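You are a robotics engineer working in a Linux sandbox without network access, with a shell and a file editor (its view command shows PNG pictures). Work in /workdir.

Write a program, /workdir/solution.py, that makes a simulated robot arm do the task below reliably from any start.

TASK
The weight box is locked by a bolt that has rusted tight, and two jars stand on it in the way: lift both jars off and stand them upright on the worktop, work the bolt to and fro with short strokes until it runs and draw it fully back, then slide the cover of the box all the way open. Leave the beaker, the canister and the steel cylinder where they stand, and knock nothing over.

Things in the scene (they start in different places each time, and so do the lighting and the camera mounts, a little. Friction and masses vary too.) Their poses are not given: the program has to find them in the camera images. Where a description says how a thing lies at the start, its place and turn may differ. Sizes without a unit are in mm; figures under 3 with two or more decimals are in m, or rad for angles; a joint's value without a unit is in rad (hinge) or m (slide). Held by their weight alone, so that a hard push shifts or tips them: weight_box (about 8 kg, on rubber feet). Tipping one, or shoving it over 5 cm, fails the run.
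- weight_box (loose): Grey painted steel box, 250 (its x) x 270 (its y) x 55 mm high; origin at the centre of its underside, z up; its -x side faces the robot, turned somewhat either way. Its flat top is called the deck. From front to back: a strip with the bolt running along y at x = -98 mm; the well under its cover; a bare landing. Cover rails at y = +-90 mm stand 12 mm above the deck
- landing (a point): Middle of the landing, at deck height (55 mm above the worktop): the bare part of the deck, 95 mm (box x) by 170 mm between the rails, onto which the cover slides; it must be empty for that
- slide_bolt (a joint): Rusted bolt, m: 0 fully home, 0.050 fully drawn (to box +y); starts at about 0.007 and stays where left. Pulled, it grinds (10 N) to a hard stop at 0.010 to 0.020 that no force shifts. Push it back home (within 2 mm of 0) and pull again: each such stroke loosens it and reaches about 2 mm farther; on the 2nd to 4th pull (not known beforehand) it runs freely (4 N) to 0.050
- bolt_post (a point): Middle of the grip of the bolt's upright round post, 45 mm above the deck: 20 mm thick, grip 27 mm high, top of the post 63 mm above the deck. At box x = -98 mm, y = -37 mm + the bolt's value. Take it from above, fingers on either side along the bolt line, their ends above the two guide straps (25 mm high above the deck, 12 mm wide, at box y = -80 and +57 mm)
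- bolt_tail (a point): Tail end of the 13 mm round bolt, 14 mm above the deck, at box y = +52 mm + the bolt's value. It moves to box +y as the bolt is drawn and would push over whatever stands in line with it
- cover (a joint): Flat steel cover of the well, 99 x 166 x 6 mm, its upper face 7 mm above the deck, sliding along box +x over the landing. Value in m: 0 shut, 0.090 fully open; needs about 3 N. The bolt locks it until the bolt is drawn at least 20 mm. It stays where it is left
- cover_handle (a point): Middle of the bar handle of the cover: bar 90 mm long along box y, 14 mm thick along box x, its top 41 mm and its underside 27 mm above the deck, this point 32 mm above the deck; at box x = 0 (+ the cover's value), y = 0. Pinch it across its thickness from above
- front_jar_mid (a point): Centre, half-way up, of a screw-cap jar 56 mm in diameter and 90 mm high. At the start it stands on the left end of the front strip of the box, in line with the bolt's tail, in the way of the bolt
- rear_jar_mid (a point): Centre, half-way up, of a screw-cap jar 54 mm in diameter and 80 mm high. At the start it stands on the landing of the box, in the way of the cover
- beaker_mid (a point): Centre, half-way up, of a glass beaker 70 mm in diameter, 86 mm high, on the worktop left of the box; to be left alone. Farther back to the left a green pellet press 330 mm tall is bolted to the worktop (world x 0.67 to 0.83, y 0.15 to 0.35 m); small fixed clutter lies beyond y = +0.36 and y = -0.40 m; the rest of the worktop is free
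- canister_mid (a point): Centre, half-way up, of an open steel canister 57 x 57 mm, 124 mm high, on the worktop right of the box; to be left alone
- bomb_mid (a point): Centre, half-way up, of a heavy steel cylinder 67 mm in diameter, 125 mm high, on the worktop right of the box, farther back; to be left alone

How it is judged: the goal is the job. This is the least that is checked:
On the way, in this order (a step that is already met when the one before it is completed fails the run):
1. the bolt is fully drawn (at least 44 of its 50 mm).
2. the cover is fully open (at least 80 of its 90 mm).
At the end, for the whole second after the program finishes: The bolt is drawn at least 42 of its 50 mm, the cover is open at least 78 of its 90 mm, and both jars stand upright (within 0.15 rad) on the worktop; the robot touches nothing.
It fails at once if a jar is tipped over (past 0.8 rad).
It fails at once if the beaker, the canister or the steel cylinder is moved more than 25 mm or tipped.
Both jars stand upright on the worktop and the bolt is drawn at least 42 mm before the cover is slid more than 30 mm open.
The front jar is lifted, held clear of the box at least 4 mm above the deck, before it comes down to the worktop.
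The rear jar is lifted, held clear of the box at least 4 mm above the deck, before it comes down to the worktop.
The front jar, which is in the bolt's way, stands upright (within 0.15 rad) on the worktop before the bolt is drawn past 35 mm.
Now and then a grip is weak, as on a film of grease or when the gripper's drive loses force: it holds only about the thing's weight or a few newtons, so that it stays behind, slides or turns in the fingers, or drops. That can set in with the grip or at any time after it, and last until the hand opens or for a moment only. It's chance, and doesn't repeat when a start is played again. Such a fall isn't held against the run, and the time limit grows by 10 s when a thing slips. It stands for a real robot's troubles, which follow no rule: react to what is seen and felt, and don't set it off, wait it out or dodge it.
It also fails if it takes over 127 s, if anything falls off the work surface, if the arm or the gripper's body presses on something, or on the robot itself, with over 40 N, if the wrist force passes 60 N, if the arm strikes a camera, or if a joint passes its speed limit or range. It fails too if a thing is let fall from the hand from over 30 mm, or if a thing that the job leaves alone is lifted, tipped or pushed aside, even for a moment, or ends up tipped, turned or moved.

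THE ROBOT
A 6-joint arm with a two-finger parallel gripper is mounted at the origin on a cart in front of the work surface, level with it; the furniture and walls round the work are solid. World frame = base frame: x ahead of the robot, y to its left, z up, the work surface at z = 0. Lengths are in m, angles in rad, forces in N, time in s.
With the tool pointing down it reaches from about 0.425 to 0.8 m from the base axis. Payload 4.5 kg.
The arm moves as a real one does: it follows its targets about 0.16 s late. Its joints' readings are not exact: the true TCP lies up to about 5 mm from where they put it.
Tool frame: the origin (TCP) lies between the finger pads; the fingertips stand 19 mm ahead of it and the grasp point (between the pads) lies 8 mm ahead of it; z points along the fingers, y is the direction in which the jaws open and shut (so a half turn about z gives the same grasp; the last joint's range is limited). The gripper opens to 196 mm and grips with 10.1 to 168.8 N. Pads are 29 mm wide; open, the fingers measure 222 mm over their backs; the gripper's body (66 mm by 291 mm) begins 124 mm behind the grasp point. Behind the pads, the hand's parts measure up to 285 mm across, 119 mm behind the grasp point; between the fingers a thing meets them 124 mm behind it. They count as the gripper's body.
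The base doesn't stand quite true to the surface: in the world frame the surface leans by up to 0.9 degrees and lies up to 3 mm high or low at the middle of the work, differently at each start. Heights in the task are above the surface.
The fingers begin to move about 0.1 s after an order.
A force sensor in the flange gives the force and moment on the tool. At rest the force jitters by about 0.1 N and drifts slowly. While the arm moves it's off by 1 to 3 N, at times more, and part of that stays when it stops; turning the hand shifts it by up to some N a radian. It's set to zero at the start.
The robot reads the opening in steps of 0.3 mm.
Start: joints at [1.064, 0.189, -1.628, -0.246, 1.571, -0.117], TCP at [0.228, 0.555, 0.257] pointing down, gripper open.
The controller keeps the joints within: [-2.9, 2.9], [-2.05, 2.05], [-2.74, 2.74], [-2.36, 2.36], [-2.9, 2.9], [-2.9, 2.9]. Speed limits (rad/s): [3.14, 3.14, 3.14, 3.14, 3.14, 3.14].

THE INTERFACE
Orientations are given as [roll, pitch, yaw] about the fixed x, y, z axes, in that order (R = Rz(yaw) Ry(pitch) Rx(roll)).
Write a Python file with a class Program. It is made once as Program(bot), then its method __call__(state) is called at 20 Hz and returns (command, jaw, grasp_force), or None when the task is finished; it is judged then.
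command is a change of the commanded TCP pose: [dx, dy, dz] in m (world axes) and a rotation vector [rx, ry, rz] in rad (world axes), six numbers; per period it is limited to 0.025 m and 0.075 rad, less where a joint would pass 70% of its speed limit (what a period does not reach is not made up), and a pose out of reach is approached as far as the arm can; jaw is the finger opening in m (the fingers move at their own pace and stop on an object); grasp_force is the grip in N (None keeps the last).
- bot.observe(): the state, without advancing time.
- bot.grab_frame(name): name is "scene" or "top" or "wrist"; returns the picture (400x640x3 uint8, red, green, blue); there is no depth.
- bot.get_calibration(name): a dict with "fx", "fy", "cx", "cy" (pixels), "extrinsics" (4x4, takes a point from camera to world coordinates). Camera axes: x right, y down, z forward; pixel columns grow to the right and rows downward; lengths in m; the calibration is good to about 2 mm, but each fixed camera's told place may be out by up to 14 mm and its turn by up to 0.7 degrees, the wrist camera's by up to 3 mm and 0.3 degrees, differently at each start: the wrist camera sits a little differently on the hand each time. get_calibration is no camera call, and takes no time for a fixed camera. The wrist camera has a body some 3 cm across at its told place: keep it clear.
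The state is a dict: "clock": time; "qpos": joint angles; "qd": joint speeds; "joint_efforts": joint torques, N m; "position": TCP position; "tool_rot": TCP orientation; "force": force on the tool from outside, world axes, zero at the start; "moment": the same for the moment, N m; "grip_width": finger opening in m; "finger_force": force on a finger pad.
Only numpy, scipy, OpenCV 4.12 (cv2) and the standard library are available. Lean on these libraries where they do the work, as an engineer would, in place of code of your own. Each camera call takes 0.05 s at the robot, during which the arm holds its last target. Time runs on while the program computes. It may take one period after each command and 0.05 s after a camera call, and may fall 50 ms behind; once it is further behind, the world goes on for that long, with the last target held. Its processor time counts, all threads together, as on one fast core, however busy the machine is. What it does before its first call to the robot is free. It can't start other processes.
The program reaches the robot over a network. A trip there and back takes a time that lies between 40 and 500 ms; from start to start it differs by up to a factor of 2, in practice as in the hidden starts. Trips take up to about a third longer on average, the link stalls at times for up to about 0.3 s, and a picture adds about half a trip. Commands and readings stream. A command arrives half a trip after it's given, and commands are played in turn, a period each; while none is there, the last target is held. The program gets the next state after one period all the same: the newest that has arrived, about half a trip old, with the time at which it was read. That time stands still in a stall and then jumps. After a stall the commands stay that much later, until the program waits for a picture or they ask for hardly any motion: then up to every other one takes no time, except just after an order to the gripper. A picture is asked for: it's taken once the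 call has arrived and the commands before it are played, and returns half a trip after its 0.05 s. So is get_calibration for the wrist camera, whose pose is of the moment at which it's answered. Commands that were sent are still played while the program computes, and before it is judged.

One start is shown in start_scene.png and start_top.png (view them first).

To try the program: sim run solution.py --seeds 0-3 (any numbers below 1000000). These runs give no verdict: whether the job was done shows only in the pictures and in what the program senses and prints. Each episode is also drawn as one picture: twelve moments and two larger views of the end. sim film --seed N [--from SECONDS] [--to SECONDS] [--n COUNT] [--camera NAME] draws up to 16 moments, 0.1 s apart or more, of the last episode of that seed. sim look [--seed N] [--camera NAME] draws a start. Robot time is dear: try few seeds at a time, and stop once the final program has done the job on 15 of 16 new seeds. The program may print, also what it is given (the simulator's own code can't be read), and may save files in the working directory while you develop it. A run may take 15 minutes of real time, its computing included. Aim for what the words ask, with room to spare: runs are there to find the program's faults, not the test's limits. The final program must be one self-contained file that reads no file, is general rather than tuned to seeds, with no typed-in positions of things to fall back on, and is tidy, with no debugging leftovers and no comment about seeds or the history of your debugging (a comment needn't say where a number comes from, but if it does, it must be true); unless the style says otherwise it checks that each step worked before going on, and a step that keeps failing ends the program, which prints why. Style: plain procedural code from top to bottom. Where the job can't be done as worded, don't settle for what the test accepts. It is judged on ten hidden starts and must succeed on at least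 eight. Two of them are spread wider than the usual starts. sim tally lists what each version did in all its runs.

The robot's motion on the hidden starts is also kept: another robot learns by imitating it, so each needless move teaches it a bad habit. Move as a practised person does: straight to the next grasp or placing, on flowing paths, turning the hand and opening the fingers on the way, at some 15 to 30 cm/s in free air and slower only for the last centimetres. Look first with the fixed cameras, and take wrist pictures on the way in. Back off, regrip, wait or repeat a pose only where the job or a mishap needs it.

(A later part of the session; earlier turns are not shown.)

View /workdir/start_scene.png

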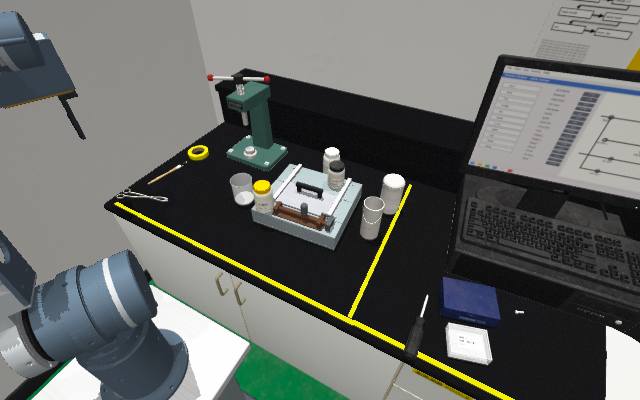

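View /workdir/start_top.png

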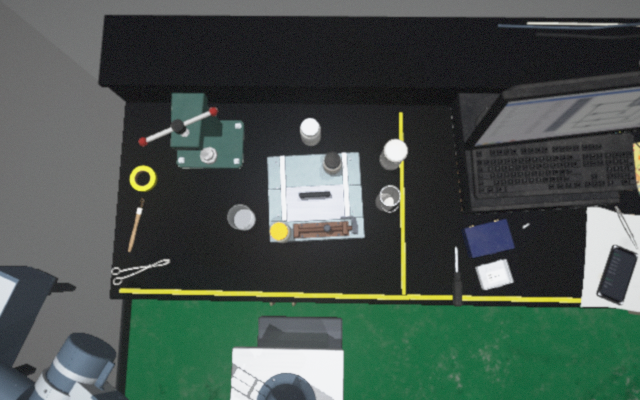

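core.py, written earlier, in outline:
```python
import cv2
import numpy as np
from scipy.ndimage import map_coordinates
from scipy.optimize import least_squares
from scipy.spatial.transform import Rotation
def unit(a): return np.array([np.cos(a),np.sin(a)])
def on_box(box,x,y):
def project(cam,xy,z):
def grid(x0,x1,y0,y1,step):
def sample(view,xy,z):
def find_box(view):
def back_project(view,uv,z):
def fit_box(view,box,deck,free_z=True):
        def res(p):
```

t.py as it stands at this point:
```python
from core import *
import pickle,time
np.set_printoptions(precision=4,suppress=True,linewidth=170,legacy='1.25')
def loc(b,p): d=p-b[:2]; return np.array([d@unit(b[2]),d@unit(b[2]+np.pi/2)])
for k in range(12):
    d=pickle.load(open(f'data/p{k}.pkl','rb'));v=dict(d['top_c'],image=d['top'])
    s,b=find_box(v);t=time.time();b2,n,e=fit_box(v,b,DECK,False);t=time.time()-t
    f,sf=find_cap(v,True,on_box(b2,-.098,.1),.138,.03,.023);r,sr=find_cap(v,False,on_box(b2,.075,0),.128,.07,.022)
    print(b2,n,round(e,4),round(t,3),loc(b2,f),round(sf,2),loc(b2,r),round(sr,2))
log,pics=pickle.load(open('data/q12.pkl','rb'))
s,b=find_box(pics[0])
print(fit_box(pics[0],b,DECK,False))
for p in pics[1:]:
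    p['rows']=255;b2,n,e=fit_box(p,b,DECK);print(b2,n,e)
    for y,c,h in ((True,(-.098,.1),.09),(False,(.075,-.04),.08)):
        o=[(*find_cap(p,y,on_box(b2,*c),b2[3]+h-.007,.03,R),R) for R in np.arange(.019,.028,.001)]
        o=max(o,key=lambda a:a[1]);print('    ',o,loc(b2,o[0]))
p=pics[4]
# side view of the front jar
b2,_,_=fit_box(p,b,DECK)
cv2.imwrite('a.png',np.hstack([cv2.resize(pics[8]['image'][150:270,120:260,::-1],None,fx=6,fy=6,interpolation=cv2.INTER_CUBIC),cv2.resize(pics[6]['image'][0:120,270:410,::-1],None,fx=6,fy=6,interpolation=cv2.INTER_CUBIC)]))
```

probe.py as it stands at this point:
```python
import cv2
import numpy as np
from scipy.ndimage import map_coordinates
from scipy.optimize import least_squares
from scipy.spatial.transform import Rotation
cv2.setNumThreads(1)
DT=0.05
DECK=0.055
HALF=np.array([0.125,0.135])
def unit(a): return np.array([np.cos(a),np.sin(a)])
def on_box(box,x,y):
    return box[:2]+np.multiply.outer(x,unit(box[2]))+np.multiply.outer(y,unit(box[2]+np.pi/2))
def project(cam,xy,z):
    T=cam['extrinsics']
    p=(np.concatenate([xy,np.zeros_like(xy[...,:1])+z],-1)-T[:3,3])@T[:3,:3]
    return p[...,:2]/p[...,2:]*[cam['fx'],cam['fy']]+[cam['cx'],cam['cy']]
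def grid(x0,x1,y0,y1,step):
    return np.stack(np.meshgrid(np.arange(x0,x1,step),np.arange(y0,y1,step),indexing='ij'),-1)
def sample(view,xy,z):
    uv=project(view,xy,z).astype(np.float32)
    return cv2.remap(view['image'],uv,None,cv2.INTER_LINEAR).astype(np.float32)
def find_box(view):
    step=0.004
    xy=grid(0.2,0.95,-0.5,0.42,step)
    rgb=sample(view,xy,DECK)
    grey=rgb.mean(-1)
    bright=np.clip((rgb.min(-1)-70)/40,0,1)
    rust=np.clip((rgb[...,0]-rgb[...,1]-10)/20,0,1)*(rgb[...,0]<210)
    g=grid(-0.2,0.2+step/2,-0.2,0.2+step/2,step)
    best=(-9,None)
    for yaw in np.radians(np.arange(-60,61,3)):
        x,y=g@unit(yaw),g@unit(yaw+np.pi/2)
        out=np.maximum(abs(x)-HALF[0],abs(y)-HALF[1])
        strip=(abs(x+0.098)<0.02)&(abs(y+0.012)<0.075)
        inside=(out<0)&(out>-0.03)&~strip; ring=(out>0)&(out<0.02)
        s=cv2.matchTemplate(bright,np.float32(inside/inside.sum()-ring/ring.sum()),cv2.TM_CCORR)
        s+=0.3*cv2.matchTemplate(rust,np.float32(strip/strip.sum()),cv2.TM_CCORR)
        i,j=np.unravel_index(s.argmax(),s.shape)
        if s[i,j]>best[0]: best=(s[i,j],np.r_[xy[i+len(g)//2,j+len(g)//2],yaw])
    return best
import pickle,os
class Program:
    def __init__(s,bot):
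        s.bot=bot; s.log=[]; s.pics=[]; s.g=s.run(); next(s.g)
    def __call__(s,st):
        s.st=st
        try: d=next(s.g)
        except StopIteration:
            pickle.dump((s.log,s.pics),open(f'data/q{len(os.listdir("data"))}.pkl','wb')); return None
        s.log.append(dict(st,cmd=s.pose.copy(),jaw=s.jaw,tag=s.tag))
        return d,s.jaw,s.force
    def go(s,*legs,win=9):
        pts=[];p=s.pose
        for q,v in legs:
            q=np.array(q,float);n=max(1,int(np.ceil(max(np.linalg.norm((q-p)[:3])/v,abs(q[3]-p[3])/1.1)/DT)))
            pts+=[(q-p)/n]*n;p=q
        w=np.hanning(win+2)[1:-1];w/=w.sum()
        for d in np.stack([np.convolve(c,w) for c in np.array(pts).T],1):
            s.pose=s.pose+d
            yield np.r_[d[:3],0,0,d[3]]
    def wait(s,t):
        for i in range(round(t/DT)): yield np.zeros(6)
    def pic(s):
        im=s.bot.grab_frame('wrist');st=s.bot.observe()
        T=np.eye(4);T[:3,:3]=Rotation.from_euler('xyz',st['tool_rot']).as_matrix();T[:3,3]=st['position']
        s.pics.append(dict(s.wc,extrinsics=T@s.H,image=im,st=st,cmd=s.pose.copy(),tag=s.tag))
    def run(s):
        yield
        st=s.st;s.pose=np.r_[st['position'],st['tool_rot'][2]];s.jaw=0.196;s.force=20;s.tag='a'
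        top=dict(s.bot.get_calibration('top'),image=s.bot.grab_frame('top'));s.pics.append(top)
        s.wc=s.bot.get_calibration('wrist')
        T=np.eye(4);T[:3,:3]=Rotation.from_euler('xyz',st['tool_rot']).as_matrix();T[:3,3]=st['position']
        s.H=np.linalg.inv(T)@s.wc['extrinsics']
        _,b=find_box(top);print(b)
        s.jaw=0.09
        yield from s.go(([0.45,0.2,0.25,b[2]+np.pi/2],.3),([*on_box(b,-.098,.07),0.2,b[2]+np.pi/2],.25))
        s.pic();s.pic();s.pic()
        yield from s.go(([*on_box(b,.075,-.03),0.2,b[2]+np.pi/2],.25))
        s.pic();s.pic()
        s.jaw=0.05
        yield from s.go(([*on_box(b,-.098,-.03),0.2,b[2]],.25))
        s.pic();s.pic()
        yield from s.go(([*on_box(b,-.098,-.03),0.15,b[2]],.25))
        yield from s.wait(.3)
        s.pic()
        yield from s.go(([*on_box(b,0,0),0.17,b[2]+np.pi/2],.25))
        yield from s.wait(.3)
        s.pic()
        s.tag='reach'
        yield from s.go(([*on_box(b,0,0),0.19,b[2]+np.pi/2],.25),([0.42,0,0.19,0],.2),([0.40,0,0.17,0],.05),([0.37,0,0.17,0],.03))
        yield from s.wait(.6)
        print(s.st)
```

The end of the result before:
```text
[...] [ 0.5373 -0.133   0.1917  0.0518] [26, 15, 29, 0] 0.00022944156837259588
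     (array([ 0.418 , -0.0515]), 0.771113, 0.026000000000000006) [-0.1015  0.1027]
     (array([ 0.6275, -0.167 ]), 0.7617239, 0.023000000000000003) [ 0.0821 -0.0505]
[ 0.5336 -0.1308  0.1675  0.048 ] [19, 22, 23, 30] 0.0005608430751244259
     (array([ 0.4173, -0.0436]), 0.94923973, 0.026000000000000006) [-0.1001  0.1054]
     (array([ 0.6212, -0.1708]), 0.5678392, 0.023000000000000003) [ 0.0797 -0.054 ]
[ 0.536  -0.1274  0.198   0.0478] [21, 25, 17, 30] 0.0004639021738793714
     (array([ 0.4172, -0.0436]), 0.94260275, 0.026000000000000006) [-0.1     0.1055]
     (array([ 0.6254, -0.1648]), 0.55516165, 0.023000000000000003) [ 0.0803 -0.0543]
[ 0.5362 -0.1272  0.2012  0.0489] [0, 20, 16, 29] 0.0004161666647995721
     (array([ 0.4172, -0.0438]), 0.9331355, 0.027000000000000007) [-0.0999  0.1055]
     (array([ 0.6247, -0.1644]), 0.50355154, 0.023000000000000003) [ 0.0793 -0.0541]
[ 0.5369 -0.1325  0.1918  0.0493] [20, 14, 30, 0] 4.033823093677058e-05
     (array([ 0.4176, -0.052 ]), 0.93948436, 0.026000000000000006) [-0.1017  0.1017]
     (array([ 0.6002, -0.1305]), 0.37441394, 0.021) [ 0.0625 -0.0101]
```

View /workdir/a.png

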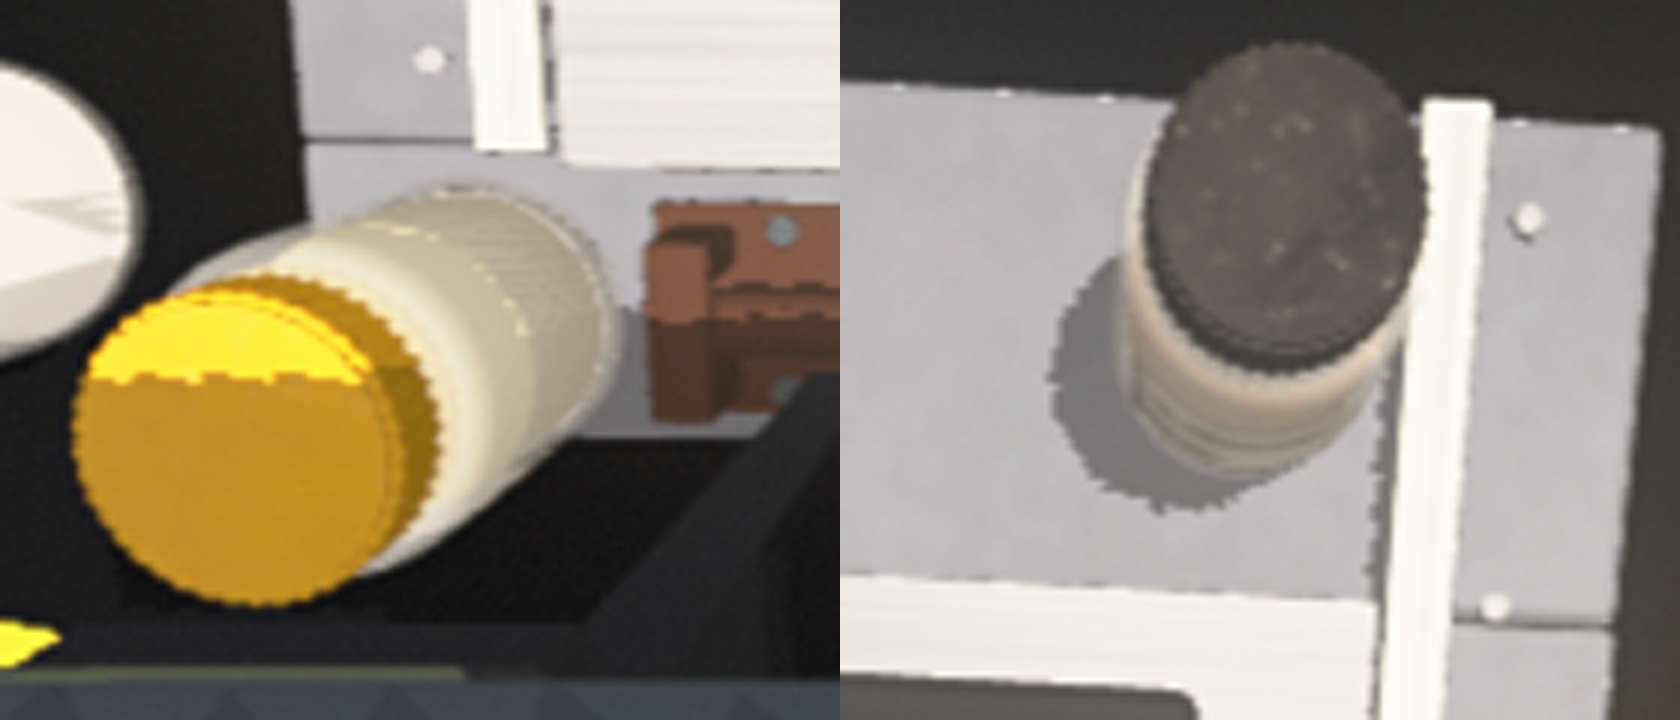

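```bash
cd /workdir; python3 - <<'E'
s=open('probe.py').read()
s=open('core.py').read()+s[s.index('import pickle,os'):s.index("        s.jaw=0.09\n")]+'''
        s.jaw=0.08
        yield from s.go(([0.45,0.2,0.25,b[2]+.5],.3),([*on_box(b,-.098,.08),0.21,b[2]],.25))
        yield from s.wait(.2);s.pic();v=dict(s.pics[-1],rows=255)
        b,n,e=fit_box(v,b,DECK);print(b,n,e);D=b[3]
        c,sc=find_cap(v,True,on_box(b,-.098,.1),D+.083,.03,.025);print(c,sc)
        for h in (0.085,0.077,0.07,0.06):
            s.tag='h%g'%h;s.jaw=0.08;yield from s.wait(.3)
            yield from s.go(([*c,D+h+.019-.011,b[2]],.1));s.jaw=0.03;yield from s.wait(1.0)
            print(h,s.st['grip_width'],s.st['finger_force'],s.st['force'])
        s.tag='lift';z=s.pose[2]
        yield from s.go(([*c,z+.025,b[2]],.1));yield from s.wait(.8);s.pic();print(s.st['force'])
        p=on_box(b,0.02,.2)
        yield from s.go(([*on_box(b,-.04,.13),z+.025,b[2]],.15),([*p,z+.025,b[2]],.15),([*p,z-.048,b[2]],.15));yield from s.wait(.5)
        s.tag='place'
        yield from s.go(([*p,z-.061,b[2]],.008));yield from s.wait(.5)
        s.jaw=0.08;yield from s.wait(.4);s.tag='a'
        yield from s.go(([*p,.17,b[2]],.2),([*on_box(b,-.098,-.03),.18,b[2]],.2));s.jaw=0.04
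        yield from s.wait(.2);s.pic();v=dict(s.pics[-1],rows=255)
        b,n,e=fit_box(v,b[:3],D);print(b,n,e);D=b[3]
        P=lambda y:[*on_box(b,-.098,y),D+.045+.008,b[2]]
        yield from s.go((P(-.03),.1));s.tag='grip';s.jaw=0;s.force=15;yield from s.wait(1);s.pic()
        s.tag='pull'
        for tgt,vv in ((-.010,.008),(-.043,.008)):
            sg=np.sign(tgt+.03)
            for d in s.go((P(tgt),vv),win=3):
                yield d
                if -sg*(s.st['force'][:2]-f0 if 0 else s.st['force'][:2])@unit(b[2]+np.pi/2)>28: break
            yield from s.wait(.8);s.tag='push'
        s.jaw=.04;yield from s.wait(.5)
        yield from s.go(([*s.pose[:2],.15,b[2]],.1));s.jaw=0;s.tag='a'
        q=on_box(b,-.02,-.115)
        yield from s.go(([*q,.15,b[2]],.2),([*q,D+.019+.012,b[2]],.1));yield from s.wait(.5);s.tag='touch';f0=s.st['force'][2]
        for d in s.go(([*q,D+.019-.005,b[2]],.004),win=3):
            yield d
            if s.st['force'][2]-f0>3:break
        yield from s.wait(.8)
        s.log[0]['b']=b
'''
open('probe.py','w').write(s)
E
sim run probe.py --seeds 1; ls data | grep q; cat > t.py <<'E'
from core import *
import pickle,sys
np.set_printoptions(precision=1,suppress=True,linewidth=170)
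log,pics=pickle.load(open('data/q13.pkl','rb'));b=log[0]['b']
M=Rotation.from_euler('z',b[2]).as_matrix();o=np.r_[b[:2],b[3]]
for l in log[::2]:
    if l['tag'] in('place','grip','pull','push','touch','lift'): print(l['tag'],round(l['clock'],2),(l['position']-o)@M*1e3,(l['cmd'][:3]-o)@M*1e3,l['force']@M,round(l['grip_width']*1e3,1),round(l['finger_force'],1))
E
python3 t.py
```

```text
seed 1: ran (42.44 s)
  peaks (forces smoothed over 0.04 s; joint_speed as a share of its limit): {'wrist_N': 45.25, 'joint_speed': 0.23}
  printed:
    [ 0.532      -0.116       0.20943951]
    [ 0.53529661 -0.12872679  0.19531952  0.04600634] [np.int64(23), np.int64(24), np.int64(27), np.int64(22)] 0.00043275359384858936
    [ 0.41675201 -0.04764806] 0.9506098
    0.085 0.051626000000000005 19.401312596237403 [-4.56553055 -0.7338868   1.75427884]
    0.077 0.054425 19.99996045306034 [-4.41017582 -0.19081003  1.24720345]
    0.07 0.05473600000000001 20.000020361458155 [-4.56876638 -0.54715546  0.98509785]
    0.06 0.055047000000000006 19.990892775429927 [-4.47169663 -0.48708712  1.26302776]
    [-3.71720129 -0.35204817 -2.48647528]
    [ 0.5358334  -0.12743822  0.19486237  0.04798695] [np.int64(19), np.int64(25), np.int64(20), np.int64(30)] 0.0004508214978709013
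seed 1 drawn, picture: /workdir/pics/film_14_1.png
1 run
q12.pkl
q13.pkl
lift 12.32 [-101.1  101.6   66.6] [-101.4  101.3   66.1] [-4.5  0.4  1.3] 55.0 20.0
lift 12.42 [-101.   101.6   66.6] [-101.4  101.3   67.4] [-4.5  0.1  1.5] 55.0 20.0
lift 12.52 [-101.1  101.6   66.6] [-101.4  101.3   71.5] [-4.5  0.5  1.6] 55.0 20.0
lift 12.62 [-101.1  101.6   66.6] [-101.4  101.3   78.5] [-4.4  0.3  1.8] 55.0 20.0
lift 12.72 [-101.   101.6   66.6] [-101.4  101.3   85.5] [-4.6  0.4  1.8] 55.0 20.0
lift 12.82 [-101.1  101.6   66.6] [-101.4  101.3   89.7] [-4.3  0.4  1.8] 55.0 20.0
lift 12.92 [-101.6  101.9   66.7] [-101.4  101.3   90.9] [-3.5  0.1 -1.5] 55.0 20.0
lift 13.02 [-102.3  102.3   69.1] [-101.4  101.3   91. ] [-4.6 -0.3 -3. ] 55.0 20.0
lift 13.12 [-101.7  102.    75.3] [-101.4  101.3   91. ] [-3.8  1.1 -2. ] 55.0 20.0
lift 13.22 [-101.3  101.8   82.2] [-101.4  101.3   91. ] [-3.1 -0.3 -1.1] 55.0 20.0
lift 13.32 [-101.1  101.7   87.5] [-101.4  101.3   91. ] [-3.3  0.9 -1.7] 55.0 20.0
lift 13.42 [-101.1  101.7   90.2] [-101.4  101.3   91. ] [-4.1  0.1 -1.9] 55.0 20.0
lift 13.52 [-101.2  101.7   91.1] [-101.4  101.3   91. ] [-3.9  0.6 -1.9] 55.0 20.0
lift 13.62 [-101.2  101.7   91.3] [-101.4  101.3   91. ] [-3.9  0.3 -2.4] 55.0 20.0
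lift 13.72 [-101.2  101.7   91.4] [-101.4  101.3   91. ] [-4.3  0.2 -2.4] 55.0 20.0
lift 13.82 [-101.2  101.7   91.5] [-101.2  101.4   91. ] [-3.7  0.4 -2.5] 55.0 20.0
lift 14.49 [-101.1  101.7   91.6] [-99.2 102.3  91. ] [-3.8  0.3 -2. ] 55.0 20.0
lift 14.59 [-101.1  101.7   91.6] [-92.5 105.4  91. ] [-3.8  0.5 -2.4] 55.0 20.0
lift 14.69 [-101.1  101.7   91.6] [-81.1 110.6  91. ] [-3.9  0.2 -2.6] 55.0 20.0
lift 14.79 [-101.1  101.7   91.6] [-67.7 116.6  91. ] [-3.8  0.3 -2.3] 55.0 20.0
lift 14.89 [-101.   101.6   91.7] [-54.5 123.   91. ] [-3.9  0.3 -2.8] 55.0 20.0
lift 14.99 [-99.5 102.1  92. ] [-42.4 130.5  91. ] [-5.1 -0.3 -1.6] 55.0 20.0
lift 15.09 [-94.6 104.4  91.9] [-31.8 139.8  91. ] [-5.8 -1.1 -1.4] 55.0 20.0
lift 15.19 [-85.2 108.5  91.9] [-22.4 150.4  91. ] [-5.7 -0.6 -3.1] 55.0 20.0
lift 15.29 [-73.2 114.   91.9] [-13.2 161.1  91. ] [-5.3  0.6 -2.6] 55.0 20.0
lift 15.39 [-60.4 120.2  91.8] [ -3.9 171.9  91. ] [-3.7 -0.6 -1.4] 55.0 20.0
lift 15.49 [-47.9 127.3  91.7] [  5.2 182.6  90.9] [-4.1 -0.7 -1.8] 55.0 20.0
lift 15.59 [-36.7 135.9  91.7] [ 13.  191.7  88.6] [-4.8 -0.1 -2.4] 55.0 20.0
lift 15.69 [-26.5 145.8  91.8] [ 17.6 197.1  81.3] [-4.3  0.2 -3.2] 55.0 18.9
lift 15.79 [-16.9 156.3  91.9] [ 19.  198.7  69. ] [-4.   0.4 -2.7] 55.0 16.7
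lift 15.89 [ -7.8 167.   91.7] [ 19.1 198.8  54.5] [-4.3 -0.  -2.8] 55.0 20.0
lift 15.99 [  1.4 177.7  91.6] [ 19.1 198.8  40.1] [-4.3 -0.3 -1.7] 55.0 20.0
lift 16.09 [  9.2 187.3  89.6] [ 19.1 198.8  27.7] [-4.9  0.1 -1.8] 55.0 20.0
lift 16.19 [ 15.2 194.   84.3] [ 19.1 198.8  20.4] [-4.8  1.1 -1.4] 55.0 20.0
lift 16.29 [ 18.9 197.3  75. ] [ 19.1 198.8  18.2] [-3.   1.3 -0.2] 55.0 20.0
lift 16.39 [ 20.  198.6  61.9] [ 19.1 198.8  18. ] [-3.3  0.9 -1.4] 55.0 20.0
lift 16.49 [ 20.1 199.   47.7] [ 19.1 198.8  18. ] [-4.5  0.4 -2.2] 55.0 20.0
lift 16.59 [ 20.  199.1  34.7] [ 19.1 198.8  18. ] [-4.3  0.8 -2.7] 55.0 20.0
lift 16.69 [ 19.7 199.1  25.4] [ 19.1 198.8  18. ] [-3.4 -0.2 -2.6] 55.0 20.0
lift 16.79 [ 19.6 199.2  20.7] [ 19.1 198.8  18. ] [-4.2  0.3 -2.5] 55.0 20.0
place 16.89 [ 19.7 199.2  19.3] [ 19.1 198.8  18. ] [-3.7  0.3 -1.9] 55.0 20.0
place 16.99 [ 19.7 199.1  19. ] [ 19.1 198.8  17.9] [-4.1  0.3 -1.7] 55.0 20.0
place 17.09 [ 19.7 199.2  18.9] [ 19.1 198.8  17.5] [-4.2  0.2 -1.7] 55.0 20.0
place 17.19 [ 19.6 199.2  18.8] [ 19.1 198.8  16.8] [-4.1  0.6 -1.8] 55.0 20.0
place 17.29 [ 19.5 199.2  18.7] [ 19.1 198.8  16. ] [-4.   0.2 -1.8] 55.0 20.0
place 17.39 [ 19.5 199.2  18.6] [ 19.1 198.8  15.3] [-3.9  0.1 -1.7] 55.0 20.0
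place 17.49 [ 19.4 199.2  18.5] [ 19.1 198.8  14.5] [-3.8  0.2 -1.5] 55.0 20.0
place 17.59 [ 19.4 199.2  18.2] [ 19.1 198.8  13.7] [-3.9  0.5 -1.5] 55.0 20.0
place 17.69 [ 19.4 199.2  17.7] [ 19.1 198.8  12.9] [-3.8  0.7 -1.8] 55.0 20.0
place 17.79 [ 19.4 199.2  16.9] [ 19.1 198.8  12.1] [-3.9  0.5 -1.7] 55.0 20.0
place 17.89 [ 19.4 199.2  16.1] [ 19.1 198.8  11.3] [-3.8  0.7 -1.2] 55.0 20.0
place 17.99 [ 19.4 199.2  15.4] [ 19.1 198.8  10.5] [-4.   0.5 -1.7] 55.0 20.0
place 18.09 [ 19.4 199.2  14.6] [ 19.1 198.8   9.7] [-3.8 -0.  -1.4] 55.0 20.0
place 18.19 [ 19.4 199.2  13.8] [ 19.1 198.8   9. ] [-3.9  0.2 -1.2] 55.0 20.0
place 18.29 [ 19.4 199.2  13. ] [ 19.1 198.8   8.2] [-4.   0.1 -1.6] 55.0 20.0
place 18.39 [ 19.8 199.1  12.6] [ 19.1 198.8   7.4] [-4.2  0.1  2.3] 55.0 20.0
place 18.49 [ 20.3 199.1  12.3] [ 19.1 198.8   6.6] [-5.6  0.5  7.1] 55.0 20.0
place 18.59 [ 20.8 199.   12. ] [ 19.1 198.8   5.8] [-6.   0.6 10.4] 55.0 20.0
place 18.69 [ 21.3 198.9  11.7] [ 19.1 198.8   5.3] [-6.2  0.2 13.8] 55.0 20.0
place 18.79 [ 21.9 198.7  11.6] [ 19.1 198.8   5.1] [-7.4  0.8 18.5] 55.0 20.0
place 18.89 [ 22.6 198.6  11.5] [ 19.1 198.8   5. ] [-8.   0.6 23.1] 55.0 20.0
place 18.99 [ 23.3 198.5  11.4] [ 19.1 198.8   5. ] [-8.6  0.9 27.6] 55.0 20.0
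place 19.09 [ 24.  198.4  11.3] [ 19.1 198.8   5. ] [-9.3  0.7 31.7] 55.0 20.0
place 19.19 [ 24.5 198.3  11.3] [ 19.1 198.8   5. ] [-9.6  1.  34.6] 55.0 20.0
place 19.29 [ 24.8 198.2  11.2] [ 19.1 198.8   5. ] [-9.8  1.  36. ] 55.0 20.0
place 19.39 [ 24.9 198.2  11.2] [ 19.1 198.8   5. ] [-9.7  1.  36.2] 55.0 20.0
place 19.49 [ 25.  198.2  11.2] [ 19.1 198.8   5. ] [-9.6  1.1 36.5] 55.0 20.0
place 19.59 [ 25.  198.2  11.2] [ 19.1 198.8   5. ] [-10.1   0.9  36.6] 55.0 20.0
place 19.69 [ 25.  198.2  11.2] [ 19.1 198.8   5. ] [-10.1   0.9  36.9] 55.0 20.0
place 19.79 [ 25.  198.2  11.2] [ 19.1 198.8   5. ] [-10.1   1.2  36.4] 55.0 20.0
grip 24.17 [-98.2 -30.6  77.9] [-98. -30.  53.] [-4.2  0.7  1. ] 40.1 0.0
grip 24.27 [-98.2 -30.4  68.4] [-98. -30.  53.] [-3.3 -0.2  0.7] 40.1 0.0
grip 24.37 [-98.2 -30.2  60.7] [-98. -30.  53.] [-3.8  0.  -0.8] 40.1 0.0
grip 24.47 [-98.1 -30.   56. ] [-98. -30.  53.] [-3.8  0.1 -0.2] 40.1 0.0
grip 24.57 [-97.9 -29.9  54.3] [-98. -30.  53.] [-4.2  0.2 -0. ] 40.1 0.0
grip 24.67 [-97.7 -29.9  53.9] [-98. -30.  53.] [-3.8  0.3  0.3] 26.1 0.0
grip 24.77 [-97.8 -30.1  53.9] [-98. -30.  53.] [-4.  -0.9  1. ] 19.6 15.0
grip 24.87 [-97.7 -30.2  53.9] [-98. -30.  53.] [-4.6 -0.9  2. ] 19.6 15.0
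grip 24.97 [-97.7 -30.1  53.9] [-98. -30.  53.] [-4.9 -1.2  2.6] 19.6 15.0
grip 25.07 [-97.7 -30.2  53.9] [-98. -30.  53.] [-5.1 -1.7  3.1] 19.6 15.0
pull 25.74 [-97.7 -30.1  53.8] [-98.  -29.6  53. ] [-5.8 -3.   5.7] 19.6 15.0
pull 25.84 [-97.7 -30.1  53.8] [-98.  -28.8  53. ] [-5.6 -3.   5.5] 19.6 15.0
pull 25.94 [-97.7 -30.1  53.8] [-98. -28.  53.] [-5.7 -3.   5.9] 19.6 15.0
pull 26.04 [-97.7 -30.1  53.8] [-98.  -27.3  53. ] [-5.7 -3.1  5.7] 19.6 15.0
pull 26.14 [-97.7 -30.1  53.8] [-98.  -26.5  53. ] [-5.6 -3.2  5.5] 19.6 15.0
pull 26.24 [-97.7 -30.   53.8] [-98.  -25.7  53. ] [-7.1 -3.8  8.2] 19.6 15.0
pull 26.34 [-97.7 -29.7  53.7] [-98.  -24.9  53. ] [-9.5 -3.6 13.1] 19.6 15.0
pull 26.44 [-97.7 -29.2  53.7] [-98.  -24.1  53. ] [-10.   -3.9  13.2] 19.6 15.0
pull 26.54 [-97.7 -28.4  53.7] [-98.  -23.3  53. ] [-10.3  -3.9  13.1] 19.6 15.0
pull 26.64 [-97.7 -27.7  53.7] [-98.  -22.5  53. ] [-10.2  -4.   13.5] 19.6 15.0
pull 26.74 [-97.7 -26.9  53.7] [-98.  -21.8  53. ] [-10.4  -4.4  13.5] 19.6 15.0
pull 26.84 [-97.7 -26.1  53.7] [-98. -21.  53.] [-10.7  -4.1  13.6] 19.6 15.0
pull 26.94 [-97.7 -25.5  53.8] [-98.  -20.2  53. ] [-8.3 -6.9 10.2] 19.6 15.0
pull 27.04 [-97.8 -25.2  53.8] [-98.  -19.4  53. ] [ -4.5 -11.8   4.8] 19.6 15.0
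pull 27.14 [-97.8 -25.   53.9] [-98.  -18.6  53. ] [ -0.8 -16.9  -0.9] 19.6 15.0
pull 27.24 [-97.9 -24.7  54. ] [-98.  -17.8  53. ] [  3.  -21.4  -6.1] 19.6 15.0
pull 27.34 [-98.  -24.3  54.1] [-98.  -17.1  53. ] [  3.  -22.6  -6.8] 19.6 15.0
pull 27.44 [-98.1 -23.7  54. ] [-98.  -16.3  53. ] [  2.4 -23.1  -7. ] 19.6 15.0
pull 27.54 [-98.2 -23.1  54. ] [-98.  -15.5  53. ] [  2.2 -23.9  -6.7] 19.6 15.0
pull 27.64 [-98.4 -22.5  54.1] [-98.  -14.7  53. ] [  1.4 -24.2  -6.8] 19.6 15.0
pull 27.74 [-98.5 -21.9  54. ] [-98.  -13.9  53. ] [  0.3 -24.5  -5.7] 19.6 15.0
pull 27.84 [-98.6 -21.2  54.1] [-98.  -13.1  53. ] [ -0.1 -24.5  -5.6] 19.6 15.0
pull 27.94 [-98.7 -20.6  54. ] [-98.  -12.4  53. ] [ -0.5 -24.7  -5.4] 19.6 15.0
pull 28.04 [-98.9 -19.9  54. ] [-98.  -11.6  53. ] [ -1.  -24.9  -5.2] 19.6 15.0
pull 28.14 [-98.9 -19.2  54. ] [-98.  -10.8  53. ] [ -1.3 -25.3  -4.8] 19.6 15.0
pull 28.24 [-99.  -18.5  54. ] [-98.  -10.1  53. ] [ -2.  -25.5  -4.7] 19.6 15.0
pull 28.34 [-99.1 -17.8  54. ] [-98. -10.  53.] [ -2.1 -25.7  -4.6] 19.6 15.0
pull 28.44 [-99.2 -17.1  54. ] [-98. -10.  53.] [ -2.6 -26.1  -4.4] 19.6 15.0
pull 28.54 [-99.2 -16.4  54. ] [-98. -10.  53.] [ -3.3 -26.5  -3.9] 19.6 15.0
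pull 28.64 [-99.3 -15.7  54. ] [-98. -10.  53.] [ -3.5 -26.6  -4. ] 19.6 15.0
pull 28.74 [-99.4 -15.1  54. ] [-98. -10.  53.] [ -4.  -25.7  -3.6] 19.6 15.0
pull 28.84 [-99.4 -14.8  54. ] [-98. -10.  53.] [ -4.  -26.   -3.6] 19.6 15.0
pull 28.94 [-99.4 -14.7  54. ] [-98. -10.  53.] [ -3.8 -26.1  -3.7] 19.6 15.0
pull 29.04 [-99.4 -14.7  54. ] [-98. -10.  53.] [ -3.9 -26.1  -3.8] 19.6 15.0
push 29.14 [-99.4 -14.7  54. ] [-98.  -10.1  53. ] [ -4.  -26.1  -4. ] 19.6 15.0
push 29.24 [-99.4 -14.7  54. ] [-98.  -10.8  53. ] [ -3.7 -25.8  -4.1] 19.6 15.0
push 29.34 [-99.4 -14.7  54. ] [-98.  -11.6  53. ] [ -4.  -26.1  -4.1] 19.6 15.0
push 29.44 [-99.4 -14.7  54. ] [-98.  -12.4  53. ] [ -3.8 -26.   -4. ] 19.6 15.0
push 29.54 [-99.4 -14.7  54. ] [-98.  -13.2  53. ] [ -3.8 -26.2  -3.8] 19.6 15.0
push 29.64 [-99.4 -14.7  54. ] [-98. -14.  53.] [ -3.9 -25.9  -4. ] 19.6 15.0
push 29.74 [-99.4 -14.7  54. ] [-98.  -14.8  53. ] [ -3.7 -25.7  -4. ] 19.6 15.0
push 29.84 [-99.4 -14.7  54. ] [-98.  -15.6  53. ] [ -3.5 -22.2  -4.7] 19.6 15.0
push 29.94 [-99.3 -14.9  54. ] [-98.  -16.4  53. ] [ -7.2 -16.8   0.4] 19.6 15.0
push 30.04 [-99.3 -15.1  53.9] [-98.  -17.2  53. ] [-10.9 -11.8   6.1] 19.6 15.0
push 30.14 [-99.2 -15.3  53.8] [-98. -18.  53.] [-15.2  -6.7  11.8] 19.6 15.0
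push 30.24 [-99.1 -15.5  53.7] [-98.  -18.7  53. ] [-18.7  -1.5  17.2] 19.6 15.0
push 30.34 [-99.1 -15.7  53.6] [-98.  -19.5  53. ] [-21.6   2.5  21.5] 19.6 15.0
push 30.44 [-98.9 -16.   53.4] [-98.  -20.3  53. ] [-21.7   4.5  22.8] 19.6 15.0
push 30.54 [-98.9 -16.5  53.4] [-98.  -21.1  53. ] [-22.    4.9  22.7] 19.6 15.0
push 30.64 [-98.8 -17.2  53.4] [-98.  -21.9  53. ] [-21.8   5.1  22.5] 19.6 15.0
push 30.74 [-98.9 -18.   53.3] [-98.  -22.7  53. ] [-22.4   5.3  22.5] 19.6 15.0
push 30.84 [-98.9 -18.8  53.3] [-98.  -23.5  53. ] [-22.2   5.1  22.7] 19.6 15.0
push 30.94 [-98.9 -19.6  53.4] [-98.  -24.3  53. ] [-22.4   5.1  22.3] 19.6 15.0
push 31.04 [-98.9 -20.4  53.3] [-98.  -25.1  53. ] [-23.    5.1  22.9] 19.6 15.0
push 31.14 [-98.9 -21.2  53.3] [-98.  -25.9  53. ] [-23.2   5.1  22.7] 19.6 15.0
push 31.24 [-98.9 -22.   53.3] [-98.  -26.7  53. ] [-22.4   5.2  22.6] 19.6 15.0
push 31.34 [-98.9 -22.8  53.3] [-98.  -27.5  53. ] [-22.9   5.1  22.7] 19.6 15.0
push 31.44 [-98.9 -23.6  53.3] [-98.  -28.3  53. ] [-22.8   5.   23.1] 19.6 15.0
push 31.54 [-98.9 -24.4  53.3] [-98.  -29.1  53. ] [-22.9   5.1  22.7] 19.6 15.0
push 31.64 [-98.9 -25.2  53.3] [-98.  -29.9  53. ] [-21.4   5.1  21.3] 19.6 15.0
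push 31.74 [-98.9 -26.   53.3] [-98.  -30.7  53. ] [-22.2   4.9  22. ] 19.6 15.0
push 31.84 [-99.  -26.7  53.3] [-98.  -31.5  53. ] [-22.8   5.2  22.5] 19.6 15.0
push 31.94 [-98.9 -27.5  53.2] [-98.  -32.3  53. ] [-21.9   5.5  21.1] 19.6 15.0
push 32.04 [-98.9 -28.3  53.2] [-98.  -33.1  53. ] [-22.1   5.5  22. ] 19.6 15.0
push 32.14 [-98.8 -28.6  53.1] [-98.  -33.9  53. ] [-21.6   8.2  21.6] 19.6 15.0
push 32.24 [-98.6 -28.8  52.9] [-98.  -34.7  53. ] [-21.3  10.6  22.6] 19.6 15.0
push 32.34 [-98.4 -29.2  52.8] [-98.  -35.4  53. ] [-22.   11.9  23.9] 19.6 15.0
push 32.44 [-98.4 -29.8  52.8] [-98.  -36.2  53. ] [-22.   12.7  23.2] 19.6 15.0
push 32.54 [-98.2 -30.   52.6] [-98. -37.  53.] [-21.8  15.3  24.2] 19.6 15.0
push 32.64 [-97.9 -30.1  52.4] [-98.  -37.8  53. ] [-20.6  17.2  23.1] 19.6 15.0
push 32.74 [-97.7 -30.2  52.2] [-98.  -38.6  53. ] [-21.3  20.   25.3] 19.6 15.0
push 32.84 [-97.4 -30.3  52. ] [-98.  -39.4  53. ] [-20.6  22.6  25. ] 19.6 15.0
push 32.94 [-97.2 -30.4  51.8] [-98.  -40.2  53. ] [-18.4  25.2  24.3] 19.6 15.0
push 33.04 [-97.  -30.5  51.6] [-98. -41.  53.] [-20.1  27.4  25.5] 19.6 15.0
push 33.14 [-96.8 -30.6  51.4] [-98. -41.  53.] [-20.1  29.6  25.7] 19.6 15.0
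push 33.24 [-96.6 -31.   51.2] [-98. -41.  53.] [-19.5  30.1  26.2] 20.2 15.0
push 33.34 [-96.6 -31.8  51.2] [-98. -41.  53.] [-19.4  30.2  26. ] 21.8 15.0
push 33.44 [-96.6 -32.6  51.2] [-98. -41.  53.] [-19.1  30.4  25.6] 23.3 15.0
push 33.54 [-96.6 -33.3  51.2] [-98. -41.  53.] [-19.4  30.7  25.8] 24.9 15.0
push 33.64 [-96.6 -33.6  51.2] [-98. -41.  53.] [-19.3  30.2  25.9] 25.5 15.0
push 33.74 [-96.6 -33.7  51.2] [-98. -41.  53.] [-19.2  30.4  25.6] 25.8 15.0
push 33.84 [-96.6 -33.8  51.2] [-98. -41.  53.] [-19.3  30.5  25.6] 25.8 15.0
push 33.94 [-96.6 -33.7  51.2] [-98. -41.  53.] [-19.3  30.5  25.3] 25.8 15.0
push 34.04 [-96.6 -33.8  51.2] [-98. -41.  53.] [-19.2  30.2  25.5] 25.8 15.0
push 34.14 [-96.6 -33.8  51.2] [-98. -41.  53.] [-19.1  30.2  25.7] 25.8 15.0
push 34.24 [-96.6 -33.8  51.2] [-98. -41.  53.] [-19.4  30.3  25.7] 25.8 15.0
push 34.34 [-96.6 -33.8  51.2] [-98. -41.  53.] [-19.4  30.3  25.6] 25.8 15.0
push 34.44 [-97.5 -37.4  52.1] [-98.  -41.   53.5] [-4.2 -0.4  0.5] 36.7 0.0
push 34.54 [-97.7 -38.6  52.4] [-98.  -41.   56.6] [-3.6  0.7  0.2] 39.5 0.0
push 34.64 [-97.8 -39.5  52.8] [-98.  -41.   63.3] [-3.8  0.6  0.4] 39.8 0.0
push 34.74 [-97.8 -39.8  52.8] [-98.  -41.   72.6] [-3.6  2.3 -0.8] 40.1 0.7
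push 34.84 [-97.8 -39.8  52.8] [-98.  -41.   82.4] [-3.7  3.1 -1.4] 40.1 1.3
push 34.94 [-97.8 -39.8  52.9] [-98.  -41.   91.7] [-3.1  3.2 -3.2] 40.1 1.4
push 35.04 [-98.  -39.9  54.8] [-98.  -41.   98.5] [-3.8  3.3 -4.5] 40.1 1.6
push 35.14 [-98.1 -39.9  60.2] [-98.  -41.  101.5] [-3.8  3.7 -4.5] 40.1 2.0
push 35.24 [-98.  -40.   68.3] [-98. -41. 102.] [-4.7  4.4 -5.2] 40.1 2.2
touch 37.54 [ -19.6 -114.7   31.9] [ -20.  -115.    30.8] [-3.8  0.3  0.2] 0.6 0.0
touch 37.64 [ -19.6 -114.8   31.8] [ -20.  -115.    30.4] [-3.6  0.3  0.3] 0.6 0.0
touch 37.74 [ -19.6 -114.8   31.7] [ -20. -115.   30.] [-3.9  0.2  0.3] 0.6 0.0
touch 37.84 [ -19.7 -114.8   31.6] [ -20.  -115.    29.6] [-3.8  0.3  0.5] 0.6 0.0
touch 37.94 [ -19.7 -114.8   31.6] [ -20.  -115.    29.2] [-4.   0.5  0.5] 0.6 0.0
touch 38.04 [ -19.7 -114.8   31.5] [ -20.  -115.    28.8] [-4.2  0.5  0.4] 0.6 0.0
touch 38.14 [ -19.7 -114.7   31.1] [ -20.  -115.    28.4] [-4.   0.3  0.6] 0.6 0.0
touch 38.24 [ -19.7 -114.7   30.7] [ -20. -115.   28.] [-3.6  0.2  0.1] 0.6 0.0
touch 38.34 [ -19.8 -114.7   30.3] [ -20.  -115.    27.6] [-3.8  0.1  0.4] 0.6 0.0
touch 38.44 [ -19.8 -114.7   29.9] [ -20.  -115.    27.2] [-3.8  0.5  0.4] 0.6 0.0
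touch 38.54 [ -19.8 -114.7   29.5] [ -20.  -115.    26.8] [-3.3  0.2  0.3] 0.6 0.0
touch 38.64 [ -19.7 -114.7   29.2] [ -20.  -115.    26.5] [-3.8  0.3  0.3] 0.6 0.0
touch 38.74 [ -19.8 -114.7   28.8] [ -20.  -115.    26.1] [-4.   0.1  0.6] 0.6 0.0
touch 38.84 [ -19.7 -114.7   28.4] [ -20.  -115.    25.7] [-3.9  0.1  0.5] 0.6 0.0
touch 38.94 [ -19.8 -114.7   28. ] [ -20.  -115.    25.3] [-4.   0.5  0.6] 0.6 0.0
touch 39.04 [ -19.7 -114.7   27.6] [ -20.  -115.    24.9] [-3.5  0.5  0.6] 0.6 0.0
touch 39.14 [ -19.7 -114.7   27.2] [ -20.  -115.    24.5] [-4.1  0.4  0.5] 0.6 0.0
touch 39.24 [ -19.8 -114.7   26.8] [ -20.  -115.    24.1] [-4.   0.6  0.7] 0.6 0.0
touch 39.34 [ -19.8 -114.7   26.4] [ -20.  -115.    23.7] [-3.8  0.6  0.5] 0.6 0.0
touch 39.44 [ -19.8 -114.7   26. ] [ -20.  -115.    23.3] [-3.9  0.5  0.4] 0.6 0.0
touch 39.54 [ -19.8 -114.7   25.6] [ -20.  -115.    22.9] [-3.9  0.3  0.6] 0.6 0.0
touch 39.64 [ -19.8 -114.7   25.2] [ -20.  -115.    22.5] [-3.8  0.2  0.6] 0.6 0.0
touch 39.74 [ -19.8 -114.7   24.8] [ -20.  -115.    22.1] [-4.1  0.5  0.6] 0.6 0.0
touch 39.84 [ -19.8 -114.7   24.4] [ -20.  -115.    21.7] [-4.   0.6  0.5] 0.6 0.0
touch 39.94 [ -19.8 -114.7   24. ] [ -20.  -115.    21.3] [-4.1  0.1  0.5] 0.6 0.0
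touch 40.04 [ -19.7 -114.8   23.8] [ -20.  -115.    21.3] [-8.   3.5  7.6] 0.6 3.6
touch 40.14 [ -19.7 -114.8   23.7] [ -20.  -115.    21.3] [-12.3   7.6  14.8] 0.6 7.2
touch 40.24 [ -19.6 -114.8   23.7] [ -20.  -115.    21.3] [-16.4  11.1  22. ] 0.6 10.7
touch 40.34 [ -19.6 -114.9   23.6] [ -20.  -115.    21.3] [-20.9  14.9  29.3] 0.6 14.2
touch 40.44 [ -19.6 -114.9   23.5] [ -20.  -115.    21.3] [-24.6  18.   34.7] 0.6 17.0
touch 40.54 [ -19.6 -114.9   23.5] [ -20.  -115.    21.3] [-25.1  18.7  35.6] 0.6 17.5
touch 40.64 [ -19.6 -114.9   23.5] [ -20.  -115.    21.3] [-25.1  18.6  35.9] 0.6 17.6
touch 40.74 [ -19.6 -114.9   23.5] [ -20.  -115.    21.3] [-25.3  18.4  36.2] 0.6 17.6
```

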